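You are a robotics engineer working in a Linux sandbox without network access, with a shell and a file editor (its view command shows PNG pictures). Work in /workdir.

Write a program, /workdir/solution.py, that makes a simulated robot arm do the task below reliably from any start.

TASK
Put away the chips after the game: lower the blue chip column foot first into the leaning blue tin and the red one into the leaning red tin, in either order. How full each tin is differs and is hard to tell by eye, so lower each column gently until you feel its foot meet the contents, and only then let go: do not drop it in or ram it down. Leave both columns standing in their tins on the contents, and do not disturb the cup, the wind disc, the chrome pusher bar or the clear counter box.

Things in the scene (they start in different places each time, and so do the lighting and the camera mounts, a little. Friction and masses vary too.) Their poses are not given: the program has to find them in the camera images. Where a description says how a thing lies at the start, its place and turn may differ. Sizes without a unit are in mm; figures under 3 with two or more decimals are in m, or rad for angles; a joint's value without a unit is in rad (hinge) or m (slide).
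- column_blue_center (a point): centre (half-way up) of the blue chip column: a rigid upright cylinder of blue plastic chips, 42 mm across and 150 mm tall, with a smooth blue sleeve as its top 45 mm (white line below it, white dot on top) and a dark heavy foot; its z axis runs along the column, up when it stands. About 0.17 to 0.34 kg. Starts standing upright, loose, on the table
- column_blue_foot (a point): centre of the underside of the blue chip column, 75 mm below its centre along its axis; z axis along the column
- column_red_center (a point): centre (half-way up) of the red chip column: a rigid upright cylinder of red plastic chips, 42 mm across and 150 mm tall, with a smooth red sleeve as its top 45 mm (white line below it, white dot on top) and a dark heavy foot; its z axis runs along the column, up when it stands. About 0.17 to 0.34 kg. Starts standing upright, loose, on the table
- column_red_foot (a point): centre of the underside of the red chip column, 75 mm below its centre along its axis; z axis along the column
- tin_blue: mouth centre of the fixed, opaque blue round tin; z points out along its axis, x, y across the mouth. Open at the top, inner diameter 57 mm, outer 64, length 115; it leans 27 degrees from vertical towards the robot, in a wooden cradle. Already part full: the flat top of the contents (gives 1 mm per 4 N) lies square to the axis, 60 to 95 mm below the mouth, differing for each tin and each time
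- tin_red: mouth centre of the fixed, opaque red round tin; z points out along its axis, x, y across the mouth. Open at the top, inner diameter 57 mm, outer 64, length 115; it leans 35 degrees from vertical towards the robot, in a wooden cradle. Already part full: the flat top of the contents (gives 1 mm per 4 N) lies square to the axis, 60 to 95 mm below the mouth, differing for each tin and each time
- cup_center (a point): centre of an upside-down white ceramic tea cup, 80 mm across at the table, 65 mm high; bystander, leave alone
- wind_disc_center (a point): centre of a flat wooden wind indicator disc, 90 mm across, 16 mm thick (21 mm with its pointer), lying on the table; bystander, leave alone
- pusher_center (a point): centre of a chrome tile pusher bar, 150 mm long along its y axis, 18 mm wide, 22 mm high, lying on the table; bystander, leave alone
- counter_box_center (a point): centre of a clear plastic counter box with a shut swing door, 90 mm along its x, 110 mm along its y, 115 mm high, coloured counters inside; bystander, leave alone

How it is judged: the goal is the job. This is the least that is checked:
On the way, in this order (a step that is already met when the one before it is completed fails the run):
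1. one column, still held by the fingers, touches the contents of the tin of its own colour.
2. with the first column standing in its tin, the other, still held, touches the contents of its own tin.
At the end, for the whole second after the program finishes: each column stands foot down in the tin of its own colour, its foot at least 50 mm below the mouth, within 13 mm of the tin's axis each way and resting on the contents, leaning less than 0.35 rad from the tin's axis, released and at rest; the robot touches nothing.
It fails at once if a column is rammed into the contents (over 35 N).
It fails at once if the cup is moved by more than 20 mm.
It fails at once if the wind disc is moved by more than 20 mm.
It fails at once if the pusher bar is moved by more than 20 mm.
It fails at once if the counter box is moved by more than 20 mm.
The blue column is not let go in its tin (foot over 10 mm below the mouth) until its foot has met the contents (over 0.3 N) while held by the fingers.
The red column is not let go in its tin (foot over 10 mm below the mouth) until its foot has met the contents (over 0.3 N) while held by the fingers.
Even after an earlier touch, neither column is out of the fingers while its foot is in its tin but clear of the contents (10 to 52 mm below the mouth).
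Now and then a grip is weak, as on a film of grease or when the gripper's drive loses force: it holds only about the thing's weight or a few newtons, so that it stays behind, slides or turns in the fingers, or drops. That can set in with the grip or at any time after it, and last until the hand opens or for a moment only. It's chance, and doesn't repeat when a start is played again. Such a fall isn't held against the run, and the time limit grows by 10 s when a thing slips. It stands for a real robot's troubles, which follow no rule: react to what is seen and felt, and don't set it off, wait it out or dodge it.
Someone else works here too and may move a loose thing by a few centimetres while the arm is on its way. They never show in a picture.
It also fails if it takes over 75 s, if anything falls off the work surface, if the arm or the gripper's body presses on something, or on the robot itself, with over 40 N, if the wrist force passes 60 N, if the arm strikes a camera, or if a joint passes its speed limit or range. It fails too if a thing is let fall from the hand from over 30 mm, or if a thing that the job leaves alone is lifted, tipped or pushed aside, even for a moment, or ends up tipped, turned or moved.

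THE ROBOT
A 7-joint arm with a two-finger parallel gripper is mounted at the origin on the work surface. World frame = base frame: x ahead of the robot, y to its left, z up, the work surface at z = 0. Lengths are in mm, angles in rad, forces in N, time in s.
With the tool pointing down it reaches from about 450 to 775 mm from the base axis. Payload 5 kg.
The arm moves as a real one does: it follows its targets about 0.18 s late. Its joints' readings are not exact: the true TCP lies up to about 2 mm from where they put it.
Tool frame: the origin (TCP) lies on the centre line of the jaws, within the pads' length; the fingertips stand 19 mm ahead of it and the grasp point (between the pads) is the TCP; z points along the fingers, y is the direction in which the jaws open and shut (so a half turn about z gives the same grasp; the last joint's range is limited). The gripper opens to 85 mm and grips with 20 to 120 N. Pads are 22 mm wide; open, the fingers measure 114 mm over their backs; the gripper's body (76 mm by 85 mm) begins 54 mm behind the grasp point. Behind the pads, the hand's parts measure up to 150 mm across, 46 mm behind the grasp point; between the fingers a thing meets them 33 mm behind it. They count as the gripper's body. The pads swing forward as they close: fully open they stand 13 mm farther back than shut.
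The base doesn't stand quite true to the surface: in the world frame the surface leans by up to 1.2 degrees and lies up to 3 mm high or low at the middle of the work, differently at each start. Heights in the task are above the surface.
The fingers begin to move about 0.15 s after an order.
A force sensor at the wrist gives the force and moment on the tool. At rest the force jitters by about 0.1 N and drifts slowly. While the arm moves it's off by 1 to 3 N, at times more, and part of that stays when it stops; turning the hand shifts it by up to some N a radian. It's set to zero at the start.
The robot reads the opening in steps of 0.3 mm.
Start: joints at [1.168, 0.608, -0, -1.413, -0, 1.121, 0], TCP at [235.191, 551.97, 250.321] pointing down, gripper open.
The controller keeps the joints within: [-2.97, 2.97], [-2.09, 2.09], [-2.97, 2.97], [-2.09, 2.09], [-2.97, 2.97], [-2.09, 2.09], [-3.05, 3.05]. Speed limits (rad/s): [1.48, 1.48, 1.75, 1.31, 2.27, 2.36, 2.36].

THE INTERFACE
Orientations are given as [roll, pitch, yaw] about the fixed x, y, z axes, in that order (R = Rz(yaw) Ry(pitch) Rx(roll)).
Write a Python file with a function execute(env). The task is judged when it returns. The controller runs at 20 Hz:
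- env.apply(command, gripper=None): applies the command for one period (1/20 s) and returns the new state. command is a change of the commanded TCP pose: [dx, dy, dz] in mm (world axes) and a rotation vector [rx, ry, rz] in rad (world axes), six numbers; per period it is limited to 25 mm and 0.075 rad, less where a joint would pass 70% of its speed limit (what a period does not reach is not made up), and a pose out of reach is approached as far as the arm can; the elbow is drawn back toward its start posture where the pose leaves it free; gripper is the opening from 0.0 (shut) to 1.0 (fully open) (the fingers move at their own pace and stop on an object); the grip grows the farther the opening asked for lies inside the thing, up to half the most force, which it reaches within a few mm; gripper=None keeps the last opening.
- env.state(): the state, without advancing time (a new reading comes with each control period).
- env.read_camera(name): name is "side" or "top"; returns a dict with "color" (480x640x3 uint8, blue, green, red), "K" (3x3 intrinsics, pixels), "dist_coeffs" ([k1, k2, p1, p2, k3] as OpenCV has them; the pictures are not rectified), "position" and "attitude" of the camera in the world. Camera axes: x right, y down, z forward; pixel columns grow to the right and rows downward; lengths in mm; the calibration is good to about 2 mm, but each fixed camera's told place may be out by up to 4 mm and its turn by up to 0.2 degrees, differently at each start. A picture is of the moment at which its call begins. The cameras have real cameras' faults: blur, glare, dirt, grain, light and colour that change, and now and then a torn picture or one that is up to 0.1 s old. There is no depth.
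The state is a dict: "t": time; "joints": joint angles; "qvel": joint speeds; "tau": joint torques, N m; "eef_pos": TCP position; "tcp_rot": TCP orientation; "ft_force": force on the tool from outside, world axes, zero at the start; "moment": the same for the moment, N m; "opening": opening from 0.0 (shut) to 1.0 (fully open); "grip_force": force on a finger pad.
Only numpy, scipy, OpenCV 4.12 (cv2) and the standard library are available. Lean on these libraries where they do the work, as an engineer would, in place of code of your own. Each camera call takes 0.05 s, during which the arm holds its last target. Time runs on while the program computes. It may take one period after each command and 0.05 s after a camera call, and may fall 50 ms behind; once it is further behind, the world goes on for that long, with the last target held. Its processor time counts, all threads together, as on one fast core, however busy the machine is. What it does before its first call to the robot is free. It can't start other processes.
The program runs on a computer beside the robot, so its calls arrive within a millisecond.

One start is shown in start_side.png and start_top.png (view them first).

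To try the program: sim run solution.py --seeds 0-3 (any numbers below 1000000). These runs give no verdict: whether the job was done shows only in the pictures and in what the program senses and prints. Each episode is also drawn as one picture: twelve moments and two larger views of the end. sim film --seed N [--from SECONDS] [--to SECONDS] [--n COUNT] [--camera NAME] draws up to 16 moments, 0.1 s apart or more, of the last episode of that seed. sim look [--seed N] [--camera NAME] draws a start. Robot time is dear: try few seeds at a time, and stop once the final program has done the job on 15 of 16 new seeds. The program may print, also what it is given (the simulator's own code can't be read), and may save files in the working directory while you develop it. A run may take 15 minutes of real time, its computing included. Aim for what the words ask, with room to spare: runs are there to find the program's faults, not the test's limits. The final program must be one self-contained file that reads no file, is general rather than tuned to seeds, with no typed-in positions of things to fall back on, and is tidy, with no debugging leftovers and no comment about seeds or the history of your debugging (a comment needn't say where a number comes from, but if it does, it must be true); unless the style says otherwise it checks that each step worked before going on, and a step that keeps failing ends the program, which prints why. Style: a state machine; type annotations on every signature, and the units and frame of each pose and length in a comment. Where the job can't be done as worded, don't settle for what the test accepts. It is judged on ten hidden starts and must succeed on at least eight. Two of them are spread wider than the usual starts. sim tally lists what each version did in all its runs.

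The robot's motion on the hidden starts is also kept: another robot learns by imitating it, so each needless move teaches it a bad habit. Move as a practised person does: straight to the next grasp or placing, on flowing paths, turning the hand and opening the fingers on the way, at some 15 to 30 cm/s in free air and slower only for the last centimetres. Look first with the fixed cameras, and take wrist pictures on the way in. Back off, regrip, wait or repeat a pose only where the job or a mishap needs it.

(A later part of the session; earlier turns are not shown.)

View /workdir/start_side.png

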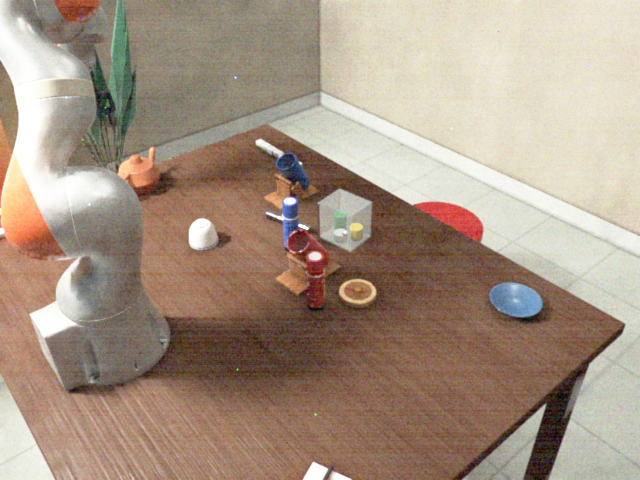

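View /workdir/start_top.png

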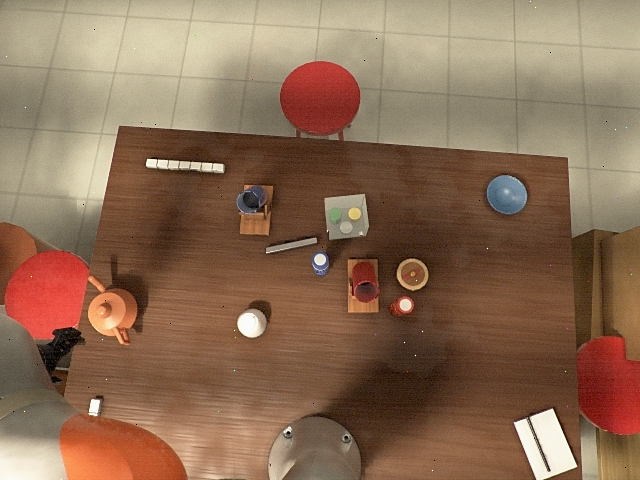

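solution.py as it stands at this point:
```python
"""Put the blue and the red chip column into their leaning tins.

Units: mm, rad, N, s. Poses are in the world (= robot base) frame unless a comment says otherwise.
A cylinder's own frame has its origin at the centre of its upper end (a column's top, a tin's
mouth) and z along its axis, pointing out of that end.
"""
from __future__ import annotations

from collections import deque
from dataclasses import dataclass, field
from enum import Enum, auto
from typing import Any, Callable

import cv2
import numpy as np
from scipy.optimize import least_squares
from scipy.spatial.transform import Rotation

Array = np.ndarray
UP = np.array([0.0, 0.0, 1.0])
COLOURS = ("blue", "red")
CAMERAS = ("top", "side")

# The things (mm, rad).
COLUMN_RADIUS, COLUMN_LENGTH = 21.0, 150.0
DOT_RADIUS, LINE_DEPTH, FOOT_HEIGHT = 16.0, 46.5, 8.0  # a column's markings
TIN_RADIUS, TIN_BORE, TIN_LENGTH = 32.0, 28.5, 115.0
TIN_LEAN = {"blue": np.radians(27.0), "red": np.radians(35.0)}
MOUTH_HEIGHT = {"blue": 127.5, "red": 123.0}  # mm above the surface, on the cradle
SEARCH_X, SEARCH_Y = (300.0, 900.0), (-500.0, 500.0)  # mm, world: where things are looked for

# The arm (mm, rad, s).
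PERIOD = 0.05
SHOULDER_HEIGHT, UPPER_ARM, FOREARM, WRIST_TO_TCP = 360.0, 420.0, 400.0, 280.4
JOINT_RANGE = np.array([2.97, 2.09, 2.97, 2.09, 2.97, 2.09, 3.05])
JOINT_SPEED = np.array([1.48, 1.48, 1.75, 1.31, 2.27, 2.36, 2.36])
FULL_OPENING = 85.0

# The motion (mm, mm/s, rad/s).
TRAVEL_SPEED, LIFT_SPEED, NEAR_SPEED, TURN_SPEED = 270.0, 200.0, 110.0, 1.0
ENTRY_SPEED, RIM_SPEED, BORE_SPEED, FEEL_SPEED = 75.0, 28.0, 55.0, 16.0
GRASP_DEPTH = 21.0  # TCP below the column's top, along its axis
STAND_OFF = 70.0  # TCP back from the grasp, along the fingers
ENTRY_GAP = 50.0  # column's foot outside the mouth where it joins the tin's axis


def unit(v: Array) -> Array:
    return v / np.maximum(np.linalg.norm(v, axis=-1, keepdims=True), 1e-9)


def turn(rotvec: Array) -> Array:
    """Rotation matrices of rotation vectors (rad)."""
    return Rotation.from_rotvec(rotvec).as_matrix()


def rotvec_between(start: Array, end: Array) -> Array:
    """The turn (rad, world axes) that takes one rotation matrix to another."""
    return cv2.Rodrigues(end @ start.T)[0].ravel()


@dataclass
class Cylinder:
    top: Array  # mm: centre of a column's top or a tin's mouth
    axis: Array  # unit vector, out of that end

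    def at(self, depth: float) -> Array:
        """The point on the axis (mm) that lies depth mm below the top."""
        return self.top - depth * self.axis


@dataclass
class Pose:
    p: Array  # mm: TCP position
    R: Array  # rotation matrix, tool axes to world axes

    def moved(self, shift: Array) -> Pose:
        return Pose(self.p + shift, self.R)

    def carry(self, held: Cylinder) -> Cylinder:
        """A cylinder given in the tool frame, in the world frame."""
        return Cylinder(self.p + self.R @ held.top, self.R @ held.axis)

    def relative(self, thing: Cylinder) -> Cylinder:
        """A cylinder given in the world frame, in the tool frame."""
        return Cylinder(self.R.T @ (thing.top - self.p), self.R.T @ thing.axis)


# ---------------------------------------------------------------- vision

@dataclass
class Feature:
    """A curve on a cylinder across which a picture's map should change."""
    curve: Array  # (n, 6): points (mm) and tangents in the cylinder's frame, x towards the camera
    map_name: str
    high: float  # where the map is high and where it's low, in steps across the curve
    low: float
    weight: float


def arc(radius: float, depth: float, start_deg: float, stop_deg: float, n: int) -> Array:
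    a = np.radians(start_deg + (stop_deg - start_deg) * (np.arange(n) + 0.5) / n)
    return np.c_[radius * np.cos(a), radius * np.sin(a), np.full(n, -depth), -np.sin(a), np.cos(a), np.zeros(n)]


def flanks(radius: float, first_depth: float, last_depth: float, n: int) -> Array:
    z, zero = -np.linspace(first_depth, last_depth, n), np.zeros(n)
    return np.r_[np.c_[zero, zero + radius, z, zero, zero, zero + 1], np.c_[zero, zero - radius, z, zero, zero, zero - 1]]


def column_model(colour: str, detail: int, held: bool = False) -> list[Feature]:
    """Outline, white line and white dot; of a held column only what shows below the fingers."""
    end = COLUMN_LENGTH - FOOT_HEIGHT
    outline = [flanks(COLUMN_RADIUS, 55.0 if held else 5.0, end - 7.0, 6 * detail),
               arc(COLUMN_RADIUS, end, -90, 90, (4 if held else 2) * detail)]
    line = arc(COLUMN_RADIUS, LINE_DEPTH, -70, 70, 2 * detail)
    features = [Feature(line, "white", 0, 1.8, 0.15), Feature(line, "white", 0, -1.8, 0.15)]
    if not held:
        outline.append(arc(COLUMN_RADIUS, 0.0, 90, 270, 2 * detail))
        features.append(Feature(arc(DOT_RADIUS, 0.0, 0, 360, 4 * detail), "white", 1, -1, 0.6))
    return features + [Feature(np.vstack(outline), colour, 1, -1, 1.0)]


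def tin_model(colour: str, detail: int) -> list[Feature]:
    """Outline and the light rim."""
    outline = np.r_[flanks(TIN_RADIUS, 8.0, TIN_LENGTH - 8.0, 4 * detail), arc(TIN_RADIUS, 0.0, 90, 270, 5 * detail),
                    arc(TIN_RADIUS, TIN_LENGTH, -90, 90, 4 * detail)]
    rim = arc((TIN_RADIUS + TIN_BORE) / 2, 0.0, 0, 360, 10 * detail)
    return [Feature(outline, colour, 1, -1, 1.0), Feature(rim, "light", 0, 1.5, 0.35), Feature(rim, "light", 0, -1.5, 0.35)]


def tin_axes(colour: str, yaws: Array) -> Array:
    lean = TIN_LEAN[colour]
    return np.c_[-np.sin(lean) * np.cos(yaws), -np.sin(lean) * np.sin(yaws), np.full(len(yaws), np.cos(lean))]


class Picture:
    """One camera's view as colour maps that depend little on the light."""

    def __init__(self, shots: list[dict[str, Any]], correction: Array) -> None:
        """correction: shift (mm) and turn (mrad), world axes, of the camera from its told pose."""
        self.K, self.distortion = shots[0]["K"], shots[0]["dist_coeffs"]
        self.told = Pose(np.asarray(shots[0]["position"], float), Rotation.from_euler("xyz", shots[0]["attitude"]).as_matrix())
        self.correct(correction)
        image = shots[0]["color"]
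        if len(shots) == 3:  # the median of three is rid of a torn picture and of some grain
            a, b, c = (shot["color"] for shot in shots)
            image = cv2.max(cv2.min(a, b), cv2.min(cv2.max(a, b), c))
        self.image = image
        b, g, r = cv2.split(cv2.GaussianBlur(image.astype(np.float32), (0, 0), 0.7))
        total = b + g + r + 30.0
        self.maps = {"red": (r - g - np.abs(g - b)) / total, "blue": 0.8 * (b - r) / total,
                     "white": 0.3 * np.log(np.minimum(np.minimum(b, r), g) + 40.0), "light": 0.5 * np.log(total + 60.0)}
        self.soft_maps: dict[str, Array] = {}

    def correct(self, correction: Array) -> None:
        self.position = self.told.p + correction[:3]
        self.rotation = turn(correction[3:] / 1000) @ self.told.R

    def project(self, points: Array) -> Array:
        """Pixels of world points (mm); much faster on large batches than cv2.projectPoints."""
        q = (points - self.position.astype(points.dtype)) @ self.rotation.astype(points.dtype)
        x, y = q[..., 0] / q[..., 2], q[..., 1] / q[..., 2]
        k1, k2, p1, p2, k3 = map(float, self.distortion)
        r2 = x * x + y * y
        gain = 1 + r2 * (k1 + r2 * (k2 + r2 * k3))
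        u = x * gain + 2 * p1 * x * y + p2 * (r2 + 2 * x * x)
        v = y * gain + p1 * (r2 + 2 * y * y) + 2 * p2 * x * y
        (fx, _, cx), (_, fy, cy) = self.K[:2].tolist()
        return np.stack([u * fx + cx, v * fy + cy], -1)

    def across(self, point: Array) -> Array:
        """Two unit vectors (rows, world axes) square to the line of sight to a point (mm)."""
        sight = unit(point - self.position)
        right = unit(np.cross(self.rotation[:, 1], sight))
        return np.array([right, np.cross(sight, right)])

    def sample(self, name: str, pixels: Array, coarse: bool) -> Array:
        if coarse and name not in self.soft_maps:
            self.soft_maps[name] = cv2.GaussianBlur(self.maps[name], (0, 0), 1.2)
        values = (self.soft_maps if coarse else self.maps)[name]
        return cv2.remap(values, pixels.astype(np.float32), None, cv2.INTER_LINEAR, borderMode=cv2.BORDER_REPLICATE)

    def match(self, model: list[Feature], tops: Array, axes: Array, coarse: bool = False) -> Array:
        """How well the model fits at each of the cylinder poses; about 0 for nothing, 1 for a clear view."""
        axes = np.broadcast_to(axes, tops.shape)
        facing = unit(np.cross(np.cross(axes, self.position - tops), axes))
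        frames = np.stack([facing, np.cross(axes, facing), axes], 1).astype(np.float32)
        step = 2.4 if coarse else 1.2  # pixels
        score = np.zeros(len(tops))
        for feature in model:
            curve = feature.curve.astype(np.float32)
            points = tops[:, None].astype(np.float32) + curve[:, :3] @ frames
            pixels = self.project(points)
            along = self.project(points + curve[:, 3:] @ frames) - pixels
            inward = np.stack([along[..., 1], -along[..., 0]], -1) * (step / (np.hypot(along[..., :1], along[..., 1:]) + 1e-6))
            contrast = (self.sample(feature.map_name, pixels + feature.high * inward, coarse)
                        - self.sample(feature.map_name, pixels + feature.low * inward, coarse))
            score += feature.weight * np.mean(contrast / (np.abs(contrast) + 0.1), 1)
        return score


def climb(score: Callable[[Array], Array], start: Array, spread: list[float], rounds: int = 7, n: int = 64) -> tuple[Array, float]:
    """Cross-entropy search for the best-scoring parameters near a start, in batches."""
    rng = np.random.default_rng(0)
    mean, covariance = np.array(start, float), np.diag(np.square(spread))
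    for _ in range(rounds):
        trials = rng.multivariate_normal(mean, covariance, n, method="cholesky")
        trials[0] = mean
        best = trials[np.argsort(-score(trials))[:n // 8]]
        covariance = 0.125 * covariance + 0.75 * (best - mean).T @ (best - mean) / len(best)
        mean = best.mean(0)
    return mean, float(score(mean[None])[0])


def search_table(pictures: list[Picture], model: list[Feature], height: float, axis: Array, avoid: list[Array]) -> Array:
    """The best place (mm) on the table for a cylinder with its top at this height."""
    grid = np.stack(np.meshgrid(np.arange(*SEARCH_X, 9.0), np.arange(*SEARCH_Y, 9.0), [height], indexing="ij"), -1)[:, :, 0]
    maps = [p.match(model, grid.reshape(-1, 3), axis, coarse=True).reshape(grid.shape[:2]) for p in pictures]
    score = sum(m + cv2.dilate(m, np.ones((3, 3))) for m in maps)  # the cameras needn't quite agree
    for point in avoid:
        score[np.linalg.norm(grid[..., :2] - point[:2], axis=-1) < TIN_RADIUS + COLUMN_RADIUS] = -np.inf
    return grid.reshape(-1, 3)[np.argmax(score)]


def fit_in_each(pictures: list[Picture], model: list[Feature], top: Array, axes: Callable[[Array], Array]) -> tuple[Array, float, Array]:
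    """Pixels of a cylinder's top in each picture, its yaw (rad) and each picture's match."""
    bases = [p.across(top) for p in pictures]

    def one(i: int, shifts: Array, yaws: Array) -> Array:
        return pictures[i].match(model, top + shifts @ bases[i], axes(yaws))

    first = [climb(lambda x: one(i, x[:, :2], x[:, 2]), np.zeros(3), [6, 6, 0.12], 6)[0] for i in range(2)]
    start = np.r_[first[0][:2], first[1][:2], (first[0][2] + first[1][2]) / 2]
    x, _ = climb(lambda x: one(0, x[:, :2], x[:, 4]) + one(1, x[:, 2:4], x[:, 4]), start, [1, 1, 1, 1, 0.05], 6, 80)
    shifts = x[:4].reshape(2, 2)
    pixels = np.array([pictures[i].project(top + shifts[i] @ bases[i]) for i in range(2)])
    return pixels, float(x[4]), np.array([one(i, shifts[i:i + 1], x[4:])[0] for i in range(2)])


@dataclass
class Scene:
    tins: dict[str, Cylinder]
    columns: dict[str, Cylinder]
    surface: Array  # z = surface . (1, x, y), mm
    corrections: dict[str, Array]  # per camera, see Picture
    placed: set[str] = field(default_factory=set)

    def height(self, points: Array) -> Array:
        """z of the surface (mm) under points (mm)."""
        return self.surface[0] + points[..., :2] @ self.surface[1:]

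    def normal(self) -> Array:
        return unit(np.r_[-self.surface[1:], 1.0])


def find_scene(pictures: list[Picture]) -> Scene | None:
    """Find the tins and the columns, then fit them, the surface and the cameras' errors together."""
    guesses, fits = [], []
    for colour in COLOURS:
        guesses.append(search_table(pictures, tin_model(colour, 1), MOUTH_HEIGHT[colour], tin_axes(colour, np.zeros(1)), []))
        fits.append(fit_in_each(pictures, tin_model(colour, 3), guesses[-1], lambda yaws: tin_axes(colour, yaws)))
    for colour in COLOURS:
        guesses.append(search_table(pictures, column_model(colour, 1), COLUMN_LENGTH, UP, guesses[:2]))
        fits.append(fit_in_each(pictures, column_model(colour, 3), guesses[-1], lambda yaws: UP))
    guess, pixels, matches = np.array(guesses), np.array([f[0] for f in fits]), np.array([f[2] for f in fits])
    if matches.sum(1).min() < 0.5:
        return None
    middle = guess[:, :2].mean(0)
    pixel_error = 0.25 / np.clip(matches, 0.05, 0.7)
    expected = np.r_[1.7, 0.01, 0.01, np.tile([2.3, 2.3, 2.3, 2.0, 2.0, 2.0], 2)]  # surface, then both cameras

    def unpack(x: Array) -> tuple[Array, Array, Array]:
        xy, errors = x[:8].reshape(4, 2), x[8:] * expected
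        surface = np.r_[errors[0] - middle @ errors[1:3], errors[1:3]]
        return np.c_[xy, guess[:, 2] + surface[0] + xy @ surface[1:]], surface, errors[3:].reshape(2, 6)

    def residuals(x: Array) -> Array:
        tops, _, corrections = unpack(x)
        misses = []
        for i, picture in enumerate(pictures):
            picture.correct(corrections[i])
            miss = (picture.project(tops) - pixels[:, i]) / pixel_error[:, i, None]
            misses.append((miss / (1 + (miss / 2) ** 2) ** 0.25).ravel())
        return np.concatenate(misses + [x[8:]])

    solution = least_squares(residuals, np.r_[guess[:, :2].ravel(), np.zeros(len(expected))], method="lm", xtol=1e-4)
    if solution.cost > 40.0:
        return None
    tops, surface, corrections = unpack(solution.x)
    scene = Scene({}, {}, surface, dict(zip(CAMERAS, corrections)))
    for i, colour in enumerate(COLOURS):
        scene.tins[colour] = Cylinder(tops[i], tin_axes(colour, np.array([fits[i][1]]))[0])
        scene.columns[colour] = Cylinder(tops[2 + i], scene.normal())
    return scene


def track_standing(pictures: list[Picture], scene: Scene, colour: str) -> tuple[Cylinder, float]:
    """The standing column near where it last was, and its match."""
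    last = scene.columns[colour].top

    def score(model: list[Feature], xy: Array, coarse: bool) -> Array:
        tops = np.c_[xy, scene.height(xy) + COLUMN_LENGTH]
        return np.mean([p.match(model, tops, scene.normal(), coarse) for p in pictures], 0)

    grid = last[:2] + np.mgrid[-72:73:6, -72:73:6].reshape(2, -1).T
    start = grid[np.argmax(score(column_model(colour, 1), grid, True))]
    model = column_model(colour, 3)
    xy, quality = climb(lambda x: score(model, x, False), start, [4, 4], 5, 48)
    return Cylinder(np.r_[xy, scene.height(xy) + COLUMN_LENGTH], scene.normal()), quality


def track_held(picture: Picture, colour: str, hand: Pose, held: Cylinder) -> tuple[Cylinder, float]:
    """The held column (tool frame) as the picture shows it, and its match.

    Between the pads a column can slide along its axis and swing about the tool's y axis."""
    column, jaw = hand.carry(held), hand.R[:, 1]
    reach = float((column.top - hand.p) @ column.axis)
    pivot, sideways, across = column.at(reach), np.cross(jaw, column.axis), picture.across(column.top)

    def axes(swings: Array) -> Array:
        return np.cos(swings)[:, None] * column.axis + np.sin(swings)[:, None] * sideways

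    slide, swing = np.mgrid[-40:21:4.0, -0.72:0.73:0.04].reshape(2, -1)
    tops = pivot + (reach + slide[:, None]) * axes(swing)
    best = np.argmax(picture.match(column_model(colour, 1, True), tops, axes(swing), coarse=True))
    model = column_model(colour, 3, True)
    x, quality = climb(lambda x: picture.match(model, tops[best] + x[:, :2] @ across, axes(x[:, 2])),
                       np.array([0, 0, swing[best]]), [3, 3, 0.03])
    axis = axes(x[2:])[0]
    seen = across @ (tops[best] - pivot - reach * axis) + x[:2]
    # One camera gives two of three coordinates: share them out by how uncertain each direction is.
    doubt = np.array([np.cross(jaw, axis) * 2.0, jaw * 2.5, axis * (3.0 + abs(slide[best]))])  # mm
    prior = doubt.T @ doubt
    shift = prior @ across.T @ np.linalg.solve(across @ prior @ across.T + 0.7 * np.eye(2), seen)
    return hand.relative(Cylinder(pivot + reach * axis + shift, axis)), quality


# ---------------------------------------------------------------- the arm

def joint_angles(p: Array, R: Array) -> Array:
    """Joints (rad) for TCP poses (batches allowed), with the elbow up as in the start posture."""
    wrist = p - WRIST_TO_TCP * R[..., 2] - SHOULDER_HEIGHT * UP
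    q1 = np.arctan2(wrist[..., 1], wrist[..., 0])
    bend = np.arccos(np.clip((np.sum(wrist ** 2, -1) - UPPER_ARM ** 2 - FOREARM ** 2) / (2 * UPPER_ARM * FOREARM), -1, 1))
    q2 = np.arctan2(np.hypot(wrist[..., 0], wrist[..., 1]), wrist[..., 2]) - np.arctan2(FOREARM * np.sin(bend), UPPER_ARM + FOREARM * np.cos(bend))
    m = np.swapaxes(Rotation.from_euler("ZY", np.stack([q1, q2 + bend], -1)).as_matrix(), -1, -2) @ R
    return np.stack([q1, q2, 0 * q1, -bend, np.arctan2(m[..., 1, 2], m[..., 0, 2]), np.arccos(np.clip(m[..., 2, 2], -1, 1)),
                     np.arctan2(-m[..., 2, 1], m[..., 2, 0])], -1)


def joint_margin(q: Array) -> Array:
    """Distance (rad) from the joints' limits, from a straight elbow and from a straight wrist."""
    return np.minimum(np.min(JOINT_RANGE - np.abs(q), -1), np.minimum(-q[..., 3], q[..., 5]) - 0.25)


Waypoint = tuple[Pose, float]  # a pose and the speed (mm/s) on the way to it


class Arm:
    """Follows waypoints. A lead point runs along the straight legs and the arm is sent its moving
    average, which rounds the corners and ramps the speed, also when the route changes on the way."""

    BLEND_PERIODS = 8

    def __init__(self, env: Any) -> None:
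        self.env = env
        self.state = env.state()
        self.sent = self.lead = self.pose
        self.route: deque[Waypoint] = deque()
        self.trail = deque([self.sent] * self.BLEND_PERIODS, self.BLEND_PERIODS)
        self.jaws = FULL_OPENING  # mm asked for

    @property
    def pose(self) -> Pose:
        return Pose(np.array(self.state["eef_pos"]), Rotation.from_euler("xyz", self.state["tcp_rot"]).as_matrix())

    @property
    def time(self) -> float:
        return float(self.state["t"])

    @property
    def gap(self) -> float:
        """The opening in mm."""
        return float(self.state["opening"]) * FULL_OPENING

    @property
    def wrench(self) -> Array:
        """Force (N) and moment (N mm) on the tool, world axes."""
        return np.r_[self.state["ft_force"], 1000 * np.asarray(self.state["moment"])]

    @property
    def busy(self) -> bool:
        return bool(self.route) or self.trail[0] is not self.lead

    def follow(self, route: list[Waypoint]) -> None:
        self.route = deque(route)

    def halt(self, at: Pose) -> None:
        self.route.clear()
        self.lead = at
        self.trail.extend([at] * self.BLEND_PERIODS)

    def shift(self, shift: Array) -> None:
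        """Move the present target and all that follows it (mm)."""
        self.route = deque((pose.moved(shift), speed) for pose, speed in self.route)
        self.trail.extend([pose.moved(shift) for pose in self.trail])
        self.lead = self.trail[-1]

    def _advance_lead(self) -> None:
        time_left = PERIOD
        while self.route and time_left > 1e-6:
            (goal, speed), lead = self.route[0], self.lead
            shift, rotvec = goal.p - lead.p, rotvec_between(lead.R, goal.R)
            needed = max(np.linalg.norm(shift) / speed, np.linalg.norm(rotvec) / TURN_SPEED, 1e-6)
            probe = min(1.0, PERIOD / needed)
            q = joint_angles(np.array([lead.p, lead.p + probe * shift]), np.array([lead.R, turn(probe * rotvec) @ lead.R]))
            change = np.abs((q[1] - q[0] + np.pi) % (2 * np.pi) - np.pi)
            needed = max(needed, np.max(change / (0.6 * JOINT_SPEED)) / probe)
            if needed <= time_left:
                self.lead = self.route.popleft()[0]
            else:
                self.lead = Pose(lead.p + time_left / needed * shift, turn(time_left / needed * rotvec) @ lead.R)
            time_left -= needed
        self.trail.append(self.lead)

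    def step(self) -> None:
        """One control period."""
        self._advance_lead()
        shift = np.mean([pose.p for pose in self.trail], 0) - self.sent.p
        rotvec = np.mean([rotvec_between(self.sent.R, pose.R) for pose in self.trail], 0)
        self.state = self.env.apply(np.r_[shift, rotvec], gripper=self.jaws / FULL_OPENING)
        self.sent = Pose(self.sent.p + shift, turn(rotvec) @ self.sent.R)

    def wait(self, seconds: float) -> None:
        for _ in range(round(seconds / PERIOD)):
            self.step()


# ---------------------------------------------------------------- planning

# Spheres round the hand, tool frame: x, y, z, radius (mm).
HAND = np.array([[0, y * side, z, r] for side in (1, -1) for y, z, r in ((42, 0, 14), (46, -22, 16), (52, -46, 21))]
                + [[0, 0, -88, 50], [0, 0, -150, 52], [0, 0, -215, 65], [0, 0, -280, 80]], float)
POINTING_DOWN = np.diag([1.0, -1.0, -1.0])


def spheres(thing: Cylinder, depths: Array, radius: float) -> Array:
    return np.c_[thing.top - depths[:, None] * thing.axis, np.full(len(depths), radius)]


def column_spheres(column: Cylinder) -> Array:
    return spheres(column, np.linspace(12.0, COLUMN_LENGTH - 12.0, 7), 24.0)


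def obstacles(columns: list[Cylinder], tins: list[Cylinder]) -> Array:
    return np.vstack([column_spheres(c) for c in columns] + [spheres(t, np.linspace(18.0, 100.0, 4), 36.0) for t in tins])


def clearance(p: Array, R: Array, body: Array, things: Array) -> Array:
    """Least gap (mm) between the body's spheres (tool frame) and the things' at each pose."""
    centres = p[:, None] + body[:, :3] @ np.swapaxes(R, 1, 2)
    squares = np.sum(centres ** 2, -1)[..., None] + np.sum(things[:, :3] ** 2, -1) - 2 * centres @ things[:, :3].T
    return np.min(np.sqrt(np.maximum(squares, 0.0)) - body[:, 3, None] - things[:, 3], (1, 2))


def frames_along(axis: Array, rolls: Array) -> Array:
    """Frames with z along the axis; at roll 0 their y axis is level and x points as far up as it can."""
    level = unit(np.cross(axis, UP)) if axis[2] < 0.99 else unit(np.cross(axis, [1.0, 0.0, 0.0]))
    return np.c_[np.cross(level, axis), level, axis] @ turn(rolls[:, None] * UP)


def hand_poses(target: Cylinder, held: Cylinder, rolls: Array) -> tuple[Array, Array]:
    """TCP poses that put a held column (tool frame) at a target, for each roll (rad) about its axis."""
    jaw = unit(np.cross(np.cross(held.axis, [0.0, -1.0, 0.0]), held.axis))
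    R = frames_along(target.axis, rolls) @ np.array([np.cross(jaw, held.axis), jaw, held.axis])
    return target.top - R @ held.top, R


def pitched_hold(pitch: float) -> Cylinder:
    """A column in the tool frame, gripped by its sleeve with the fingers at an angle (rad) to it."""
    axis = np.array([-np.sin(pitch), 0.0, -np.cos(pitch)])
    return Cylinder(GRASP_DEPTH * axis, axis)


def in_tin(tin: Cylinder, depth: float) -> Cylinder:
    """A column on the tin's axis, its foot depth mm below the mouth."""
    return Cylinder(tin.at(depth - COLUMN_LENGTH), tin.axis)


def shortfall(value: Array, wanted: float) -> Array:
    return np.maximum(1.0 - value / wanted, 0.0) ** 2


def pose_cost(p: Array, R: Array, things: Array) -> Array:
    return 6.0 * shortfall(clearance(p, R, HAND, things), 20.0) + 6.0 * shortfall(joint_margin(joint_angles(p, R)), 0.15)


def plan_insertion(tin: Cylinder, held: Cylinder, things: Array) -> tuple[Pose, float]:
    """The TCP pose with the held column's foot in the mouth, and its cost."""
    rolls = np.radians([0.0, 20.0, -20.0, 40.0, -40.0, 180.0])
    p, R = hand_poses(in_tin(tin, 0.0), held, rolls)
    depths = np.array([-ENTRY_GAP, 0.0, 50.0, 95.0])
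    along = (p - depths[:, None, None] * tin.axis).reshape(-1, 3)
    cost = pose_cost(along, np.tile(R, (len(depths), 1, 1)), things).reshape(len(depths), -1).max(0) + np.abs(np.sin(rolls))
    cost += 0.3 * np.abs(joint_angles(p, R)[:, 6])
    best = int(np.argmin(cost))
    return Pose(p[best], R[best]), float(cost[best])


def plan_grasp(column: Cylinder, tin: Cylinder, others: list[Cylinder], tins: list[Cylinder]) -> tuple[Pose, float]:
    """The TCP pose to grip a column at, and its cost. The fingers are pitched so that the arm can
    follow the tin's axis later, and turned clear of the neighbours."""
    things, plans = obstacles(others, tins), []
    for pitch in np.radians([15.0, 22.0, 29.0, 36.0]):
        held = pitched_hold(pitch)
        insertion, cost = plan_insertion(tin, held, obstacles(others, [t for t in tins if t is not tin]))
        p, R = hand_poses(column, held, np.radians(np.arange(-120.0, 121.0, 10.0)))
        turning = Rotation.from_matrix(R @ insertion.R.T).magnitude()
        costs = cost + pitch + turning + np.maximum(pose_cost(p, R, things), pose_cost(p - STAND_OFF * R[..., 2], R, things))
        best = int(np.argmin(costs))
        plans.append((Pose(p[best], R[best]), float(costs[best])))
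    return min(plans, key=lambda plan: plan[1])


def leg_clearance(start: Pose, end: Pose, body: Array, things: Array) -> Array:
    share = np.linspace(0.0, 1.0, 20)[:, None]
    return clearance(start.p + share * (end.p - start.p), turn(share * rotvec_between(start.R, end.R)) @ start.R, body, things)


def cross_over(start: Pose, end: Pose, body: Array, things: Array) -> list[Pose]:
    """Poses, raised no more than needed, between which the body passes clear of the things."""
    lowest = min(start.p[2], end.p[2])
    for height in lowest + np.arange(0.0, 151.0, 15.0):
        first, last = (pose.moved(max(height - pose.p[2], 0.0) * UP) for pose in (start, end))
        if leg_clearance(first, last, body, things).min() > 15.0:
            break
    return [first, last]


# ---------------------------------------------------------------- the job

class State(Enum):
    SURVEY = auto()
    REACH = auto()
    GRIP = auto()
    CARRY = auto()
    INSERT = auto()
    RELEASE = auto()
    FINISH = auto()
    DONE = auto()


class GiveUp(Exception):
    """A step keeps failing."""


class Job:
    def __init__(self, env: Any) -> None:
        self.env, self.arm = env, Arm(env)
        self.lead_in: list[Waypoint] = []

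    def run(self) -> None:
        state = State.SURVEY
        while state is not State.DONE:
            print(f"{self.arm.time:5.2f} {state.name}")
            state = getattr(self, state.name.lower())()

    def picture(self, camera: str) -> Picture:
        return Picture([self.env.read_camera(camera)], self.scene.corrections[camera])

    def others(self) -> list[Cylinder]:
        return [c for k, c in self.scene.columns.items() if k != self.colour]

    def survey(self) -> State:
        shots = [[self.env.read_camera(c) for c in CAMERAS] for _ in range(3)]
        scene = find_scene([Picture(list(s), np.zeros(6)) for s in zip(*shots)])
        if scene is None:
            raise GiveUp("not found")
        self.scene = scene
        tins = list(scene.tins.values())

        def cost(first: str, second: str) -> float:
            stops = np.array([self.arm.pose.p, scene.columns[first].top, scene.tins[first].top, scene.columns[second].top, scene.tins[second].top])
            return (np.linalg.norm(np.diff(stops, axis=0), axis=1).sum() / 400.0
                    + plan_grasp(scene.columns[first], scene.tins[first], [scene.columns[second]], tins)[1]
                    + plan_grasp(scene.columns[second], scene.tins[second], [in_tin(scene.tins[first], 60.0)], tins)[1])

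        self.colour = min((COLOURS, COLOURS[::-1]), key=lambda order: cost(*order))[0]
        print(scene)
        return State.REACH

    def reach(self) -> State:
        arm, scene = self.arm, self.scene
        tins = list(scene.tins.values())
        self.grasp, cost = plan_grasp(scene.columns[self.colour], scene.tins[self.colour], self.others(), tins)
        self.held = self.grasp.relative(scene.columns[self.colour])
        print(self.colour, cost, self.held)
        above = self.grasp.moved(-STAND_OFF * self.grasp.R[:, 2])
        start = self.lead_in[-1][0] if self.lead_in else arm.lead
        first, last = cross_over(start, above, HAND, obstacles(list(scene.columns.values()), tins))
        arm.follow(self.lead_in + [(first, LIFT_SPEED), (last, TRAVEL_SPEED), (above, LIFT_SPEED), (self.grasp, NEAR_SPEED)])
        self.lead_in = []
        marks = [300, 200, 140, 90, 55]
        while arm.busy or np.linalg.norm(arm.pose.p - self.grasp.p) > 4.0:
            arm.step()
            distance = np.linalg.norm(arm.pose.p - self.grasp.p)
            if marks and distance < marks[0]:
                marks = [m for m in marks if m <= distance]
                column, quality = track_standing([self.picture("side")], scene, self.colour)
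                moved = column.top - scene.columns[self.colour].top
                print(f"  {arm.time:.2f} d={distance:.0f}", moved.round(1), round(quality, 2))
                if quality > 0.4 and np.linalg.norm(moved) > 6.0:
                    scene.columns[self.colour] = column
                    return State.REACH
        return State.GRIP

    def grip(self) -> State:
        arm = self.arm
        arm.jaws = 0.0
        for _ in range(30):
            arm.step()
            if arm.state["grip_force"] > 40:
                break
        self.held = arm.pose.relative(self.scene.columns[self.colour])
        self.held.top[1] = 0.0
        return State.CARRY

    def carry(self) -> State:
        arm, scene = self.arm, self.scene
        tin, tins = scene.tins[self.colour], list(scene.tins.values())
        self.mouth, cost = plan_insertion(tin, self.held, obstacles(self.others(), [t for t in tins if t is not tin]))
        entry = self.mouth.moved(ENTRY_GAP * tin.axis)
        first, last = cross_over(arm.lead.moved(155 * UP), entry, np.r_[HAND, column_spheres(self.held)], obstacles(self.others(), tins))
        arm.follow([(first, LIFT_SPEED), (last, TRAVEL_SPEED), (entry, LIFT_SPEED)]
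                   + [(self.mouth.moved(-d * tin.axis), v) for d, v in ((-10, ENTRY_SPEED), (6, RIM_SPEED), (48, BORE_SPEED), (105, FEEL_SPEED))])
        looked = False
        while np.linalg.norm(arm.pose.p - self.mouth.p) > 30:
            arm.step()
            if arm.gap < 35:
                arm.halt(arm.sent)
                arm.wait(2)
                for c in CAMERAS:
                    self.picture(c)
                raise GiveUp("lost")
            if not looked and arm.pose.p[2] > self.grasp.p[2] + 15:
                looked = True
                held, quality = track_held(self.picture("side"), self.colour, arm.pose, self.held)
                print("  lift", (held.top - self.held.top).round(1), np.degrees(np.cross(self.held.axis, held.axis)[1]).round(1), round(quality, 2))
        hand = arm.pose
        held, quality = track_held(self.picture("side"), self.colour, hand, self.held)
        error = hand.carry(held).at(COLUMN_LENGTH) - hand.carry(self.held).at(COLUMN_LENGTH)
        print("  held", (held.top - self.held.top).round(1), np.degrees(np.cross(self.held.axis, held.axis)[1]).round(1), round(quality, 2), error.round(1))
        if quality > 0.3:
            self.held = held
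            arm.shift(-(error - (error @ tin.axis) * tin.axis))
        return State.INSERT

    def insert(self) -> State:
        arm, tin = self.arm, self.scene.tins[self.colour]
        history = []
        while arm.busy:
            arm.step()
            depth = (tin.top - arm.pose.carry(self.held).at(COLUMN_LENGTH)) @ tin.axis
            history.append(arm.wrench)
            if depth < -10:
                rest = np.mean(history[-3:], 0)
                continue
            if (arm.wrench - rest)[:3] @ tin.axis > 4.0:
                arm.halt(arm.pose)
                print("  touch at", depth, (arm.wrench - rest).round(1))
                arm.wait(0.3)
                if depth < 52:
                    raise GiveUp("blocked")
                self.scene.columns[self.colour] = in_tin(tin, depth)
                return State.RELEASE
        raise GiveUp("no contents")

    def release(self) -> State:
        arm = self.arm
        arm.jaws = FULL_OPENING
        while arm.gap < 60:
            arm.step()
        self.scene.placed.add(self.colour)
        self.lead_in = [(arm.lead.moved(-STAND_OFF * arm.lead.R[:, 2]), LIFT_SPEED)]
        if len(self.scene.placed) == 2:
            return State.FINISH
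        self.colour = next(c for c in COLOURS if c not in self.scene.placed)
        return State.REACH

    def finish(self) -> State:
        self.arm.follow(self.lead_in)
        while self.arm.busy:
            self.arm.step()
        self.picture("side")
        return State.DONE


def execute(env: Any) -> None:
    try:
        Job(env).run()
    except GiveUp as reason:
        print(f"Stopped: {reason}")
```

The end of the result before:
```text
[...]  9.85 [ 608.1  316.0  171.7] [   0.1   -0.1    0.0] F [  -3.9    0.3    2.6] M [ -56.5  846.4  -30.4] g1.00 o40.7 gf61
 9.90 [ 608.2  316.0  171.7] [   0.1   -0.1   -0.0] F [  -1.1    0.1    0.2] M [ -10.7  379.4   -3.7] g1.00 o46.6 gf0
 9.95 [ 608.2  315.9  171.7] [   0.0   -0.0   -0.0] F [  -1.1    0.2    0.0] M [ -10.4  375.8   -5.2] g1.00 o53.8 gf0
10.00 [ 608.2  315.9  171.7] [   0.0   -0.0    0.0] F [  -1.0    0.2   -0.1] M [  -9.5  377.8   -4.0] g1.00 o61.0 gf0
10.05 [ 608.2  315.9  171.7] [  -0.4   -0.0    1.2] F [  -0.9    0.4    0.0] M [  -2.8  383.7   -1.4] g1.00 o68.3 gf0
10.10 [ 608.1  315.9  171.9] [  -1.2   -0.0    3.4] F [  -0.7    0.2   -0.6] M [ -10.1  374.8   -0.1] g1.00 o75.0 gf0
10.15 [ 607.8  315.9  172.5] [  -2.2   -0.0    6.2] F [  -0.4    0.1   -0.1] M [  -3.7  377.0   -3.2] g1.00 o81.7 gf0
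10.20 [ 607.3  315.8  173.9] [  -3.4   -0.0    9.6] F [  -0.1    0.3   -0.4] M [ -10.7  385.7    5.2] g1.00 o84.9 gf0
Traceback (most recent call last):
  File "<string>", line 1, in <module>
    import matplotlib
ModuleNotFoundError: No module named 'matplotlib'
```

```bash
cd /workdir; rm data/r*.pkl; sed -i 's/^        print(scene)$//; /print(self.colour, cost, self.held)/d; s/^                print(f"  {arm.time:.2f} d=/                if np.linalg.norm(moved)>2 or quality<.7: print(f"  {arm.time:.2f} d=/' solution.py
python3 - <<'E'
s=open('wrap.txt').read()
s=s.replace("k=len(_gl.glob('data/r*.pkl')); print('log',k)","k=_tm.time_ns()//1000%1000000; print('log',k)")
open('wrap.txt','w').write(s)
E
cat solution.py wrap.txt > dev.py; sim run dev.py --seeds 4-11 | grep -v -E "SURVEY|GRIP|RELEASE|FINISH|printed|drawn"
```

```text
seed 4: ran (22.33 s, 0.28 s of it while the program computed)
  peaks (forces smoothed over 0.04 s; joint_speed as a share of its limit): {'wrist_N': 8.5, 'joint_speed': 0.37}
    log 756469
     0.00 REACH
     3.93 CARRY
      lift [-2.  -1.4 -0.6] -0.4 0.63
      held [-2.1 -0.2 -3. ] -1.2 0.68 [-5.1  1.   0.7]
     7.28 INSERT
      touch at 61.667457823859166 [-3.00e+00 -2.00e-01  5.70e+00  5.48e+01  3.86e+02  1.20e+01]
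    10.58 REACH
    13.33 CARRY
      lift [-0.9 -1.  -0.8] -0.2 0.63
      held [-2.4 -0.6 -2.6] -1.4 0.74 [-6.1  1.6  0.4]
    16.08 INSERT
      touch at 75.09217263829441 [  -2.8   -0.     5.8 -172.7  367.1  -90.8]
seed 5: ran (22.33 s, 0.28 s of it while the program computed)
  peaks (forces smoothed over 0.04 s; joint_speed as a share of its limit): {'wrist_N': 8.64, 'joint_speed': 0.52}
    log 610339
     0.00 REACH
     4.38 CARRY
      lift [ 1.   0.5 -0.2] -1.6 0.74
      held [-0.4  0.   0.4] 0.2 0.63 [ 0.3 -0.  -0.2]
     7.38 INSERT
      touch at 59.92910113971535 [ -1.8   1.2   5.4 138.3 293.9   5.9]
    10.33 REACH
    13.28 CARRY
      lift [ 1.2  0.6 -0.8] -1.5 0.69
      held [ 0.3 -0.2 -1.4] 0.2 0.77 [0.4 0.1 1.8]
    16.63 INSERT
      touch at 69.43693377455605 [  -3.3    0.5    5.2 -139.2  237.7 -107.1]
seed 6: ran (23.99 s, 0.29 s of it while the program computed)
  peaks (forces smoothed over 0.04 s; joint_speed as a share of its limit): {'wrist_N': 8.56, 'joint_speed': 0.57}
    log 610219
     0.00 REACH
     4.64 CARRY
      lift [-0.1 -0.5 -0.7] -0.8 0.75
      held [-2.5 -0.4 -3.3] -1.1 0.73 [-5.1  0.7  1.4]
     6.79 INSERT
      touch at 89.18795447109773 [-3.600e+00  2.000e-01  5.900e+00 -4.000e-01  5.592e+02 -3.900e+01]
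    11.84 REACH
      11.89 d=101 [-2.2  0.6  0. ] 0.9
    14.74 CARRY
      lift [ 1.4  0.4 -0.8] -3.8 0.66
      held [-1.6 -1.  -1.2] -1.3 0.73 [-4.8  1.1 -0.6]
    17.04 INSERT
      touch at 87.91672303398539 [-2.300e+00 -2.000e-01  5.400e+00 -9.140e+01  3.236e+02 -3.710e+01]
seed 7: ran (23.32 s, 0.27 s of it while the program computed)
  peaks (forces smoothed over 0.04 s; joint_speed as a share of its limit): {'wrist_N': 7.79, 'joint_speed': 0.39}
    log 662397
     0.00 REACH
     4.87 CARRY
      lift [-0.7 -1.4  0.1] -0.6 0.68
      held [-2.3 -0.8  1.1] 0.3 0.63 [-1.2  0.7 -1.3]
     7.72 INSERT
      touch at 78.78184159345106 [ -3.8  -1.1   4.  -90.4 297.5 -10.7]
    11.82 REACH
    14.62 CARRY
      lift [-0.  -0.4 -0.9] -0.5 0.74
      held [-1.8 -0.9 -2.4] -0.6 0.63 [-3.4  1.2  1.3]
    17.02 INSERT
      touch at 77.49737420132936 [ -2.5   0.7   3.8  26.7 262.1  -1.4]
seed 8: ran (23.47 s, 0.32 s of it while the program computed)
  peaks (forces smoothed over 0.04 s; joint_speed as a share of its limit): {'wrist_N': 9.67, 'joint_speed': 0.45}; upsets: ['column_blue was moved 16 mm at 3.7 s']
    log 266971
     0.00 REACH
     4.82 CARRY
      lift [ 0.1 -0.1  0.2] -0.7 0.65
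      held [1.  0.1 1.8] -1.8 0.55 [-2.3 -0.  -4. ]
     7.07 INSERT
      touch at 87.45157529902751 [ -3.5   0.8   4.6  45.7 303.5   2.4]
    11.67 REACH
      11.72 d=222 [ 7.7 13.6 -0. ] 1.1
    11.72 REACH
    14.92 CARRY
      lift [ 1.   0.9 -0.1] -1.6 0.72
      held [-0.2 -0.1 -0.1] 0.4 0.56 [0.6 0.2 0.5]
    17.37 INSERT
      touch at 77.2461119415473 [  -2.3   -0.9    5.  -161.7  291.8  -49.4]
seed 9: ran (23.96 s, 0.36 s of it while the program computed)
  peaks (forces smoothed over 0.04 s; joint_speed as a share of its limit): {'wrist_N': 7.34, 'joint_speed': 0.6}; upsets: ['column_blue was moved 22 mm at 12.8 s']
    log 519525
     0.00 REACH
     4.76 CARRY
      lift [-1.7 -2.1 -1.3] 0.3 0.55
      held [ 1.4 -0.3 -1.6] -2.2 0.45 [-3.9 -0.6 -1.2]
     6.86 INSERT
      touch at 77.00183632614241 [  -3.2   -0.5    4.5 -103.3  274.    -4.8]
    10.96 REACH
      13.11 d=50 [-18.3 -10.    0.1] 0.99
    13.11 REACH
    15.46 CARRY
      lift [-1.2 -1.7 -2.2] -0.3 0.66
      held [-4.9 -2.6 -2.8] 1.0 0.57 [-3.3  2.2  3. ]
    17.76 INSERT
      touch at 73.54203013189527 [-2.200e+00 -2.000e-01  5.700e+00  2.800e+00  3.309e+02  3.240e+01]
seed 10: ran (21.31 s, 0.26 s of it while the program computed)
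  peaks (forces smoothed over 0.04 s; joint_speed as a share of its limit): {'wrist_N': 6.99, 'joint_speed': 0.53}
    log 844728
     0.00 REACH
      1.91 d=299 [6.8 8.1 0. ] 0.99
     1.91 REACH
     4.51 CARRY
      lift [-0.7 -1.6 -0.7] -0.6 0.57
      held [-2.2 -2.4 -0.4] -0.1 0.46 [-2.8  1.8 -0.5]
     7.11 INSERT
      touch at 65.07667535857335 [-3.000e+00 -1.000e-01  3.700e+00  1.310e+01  2.132e+02  4.600e+00]
    10.46 REACH
    13.41 CARRY
      lift [-1.3 -0.9 -2.4] -0.7 0.63
      held [-1.4 -0.6 -3.3] -0.7 0.57 [-3.7  1.   2.1]
    16.11 INSERT
      touch at 59.13509403224986 [  -2.1   -0.6    3.8 -116.5  198.8  -50.8]
seed 11: stopped at 14.48 s: the force at the wrist passed 60 N (14.48 s, 0.31 s of it while the program computed)
  peaks (forces smoothed over 0.04 s; joint_speed as a share of its limit): {'wrist_N': 63.23, 'joint_speed': 0.55}
    log 821487
     0.00 REACH
     4.71 CARRY
      lift [ 0.4  0.1 -1.1] -0.3 0.59
      held [ 0.3 -0.9 -1.8] 0.6 0.61 [1.6 0.6 2.8]
     6.76 INSERT
      touch at 79.26718040961948 [ -3.1   1.1   5.5  27.7 568.  -43.7]
    11.06 REACH
      11.11 d=109 [-42.2 -52.5   0.2] 0.42
    11.11 REACH
      11.21 d=51 [ 0.1 -0.1  0. ] 0.43
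8 run
```

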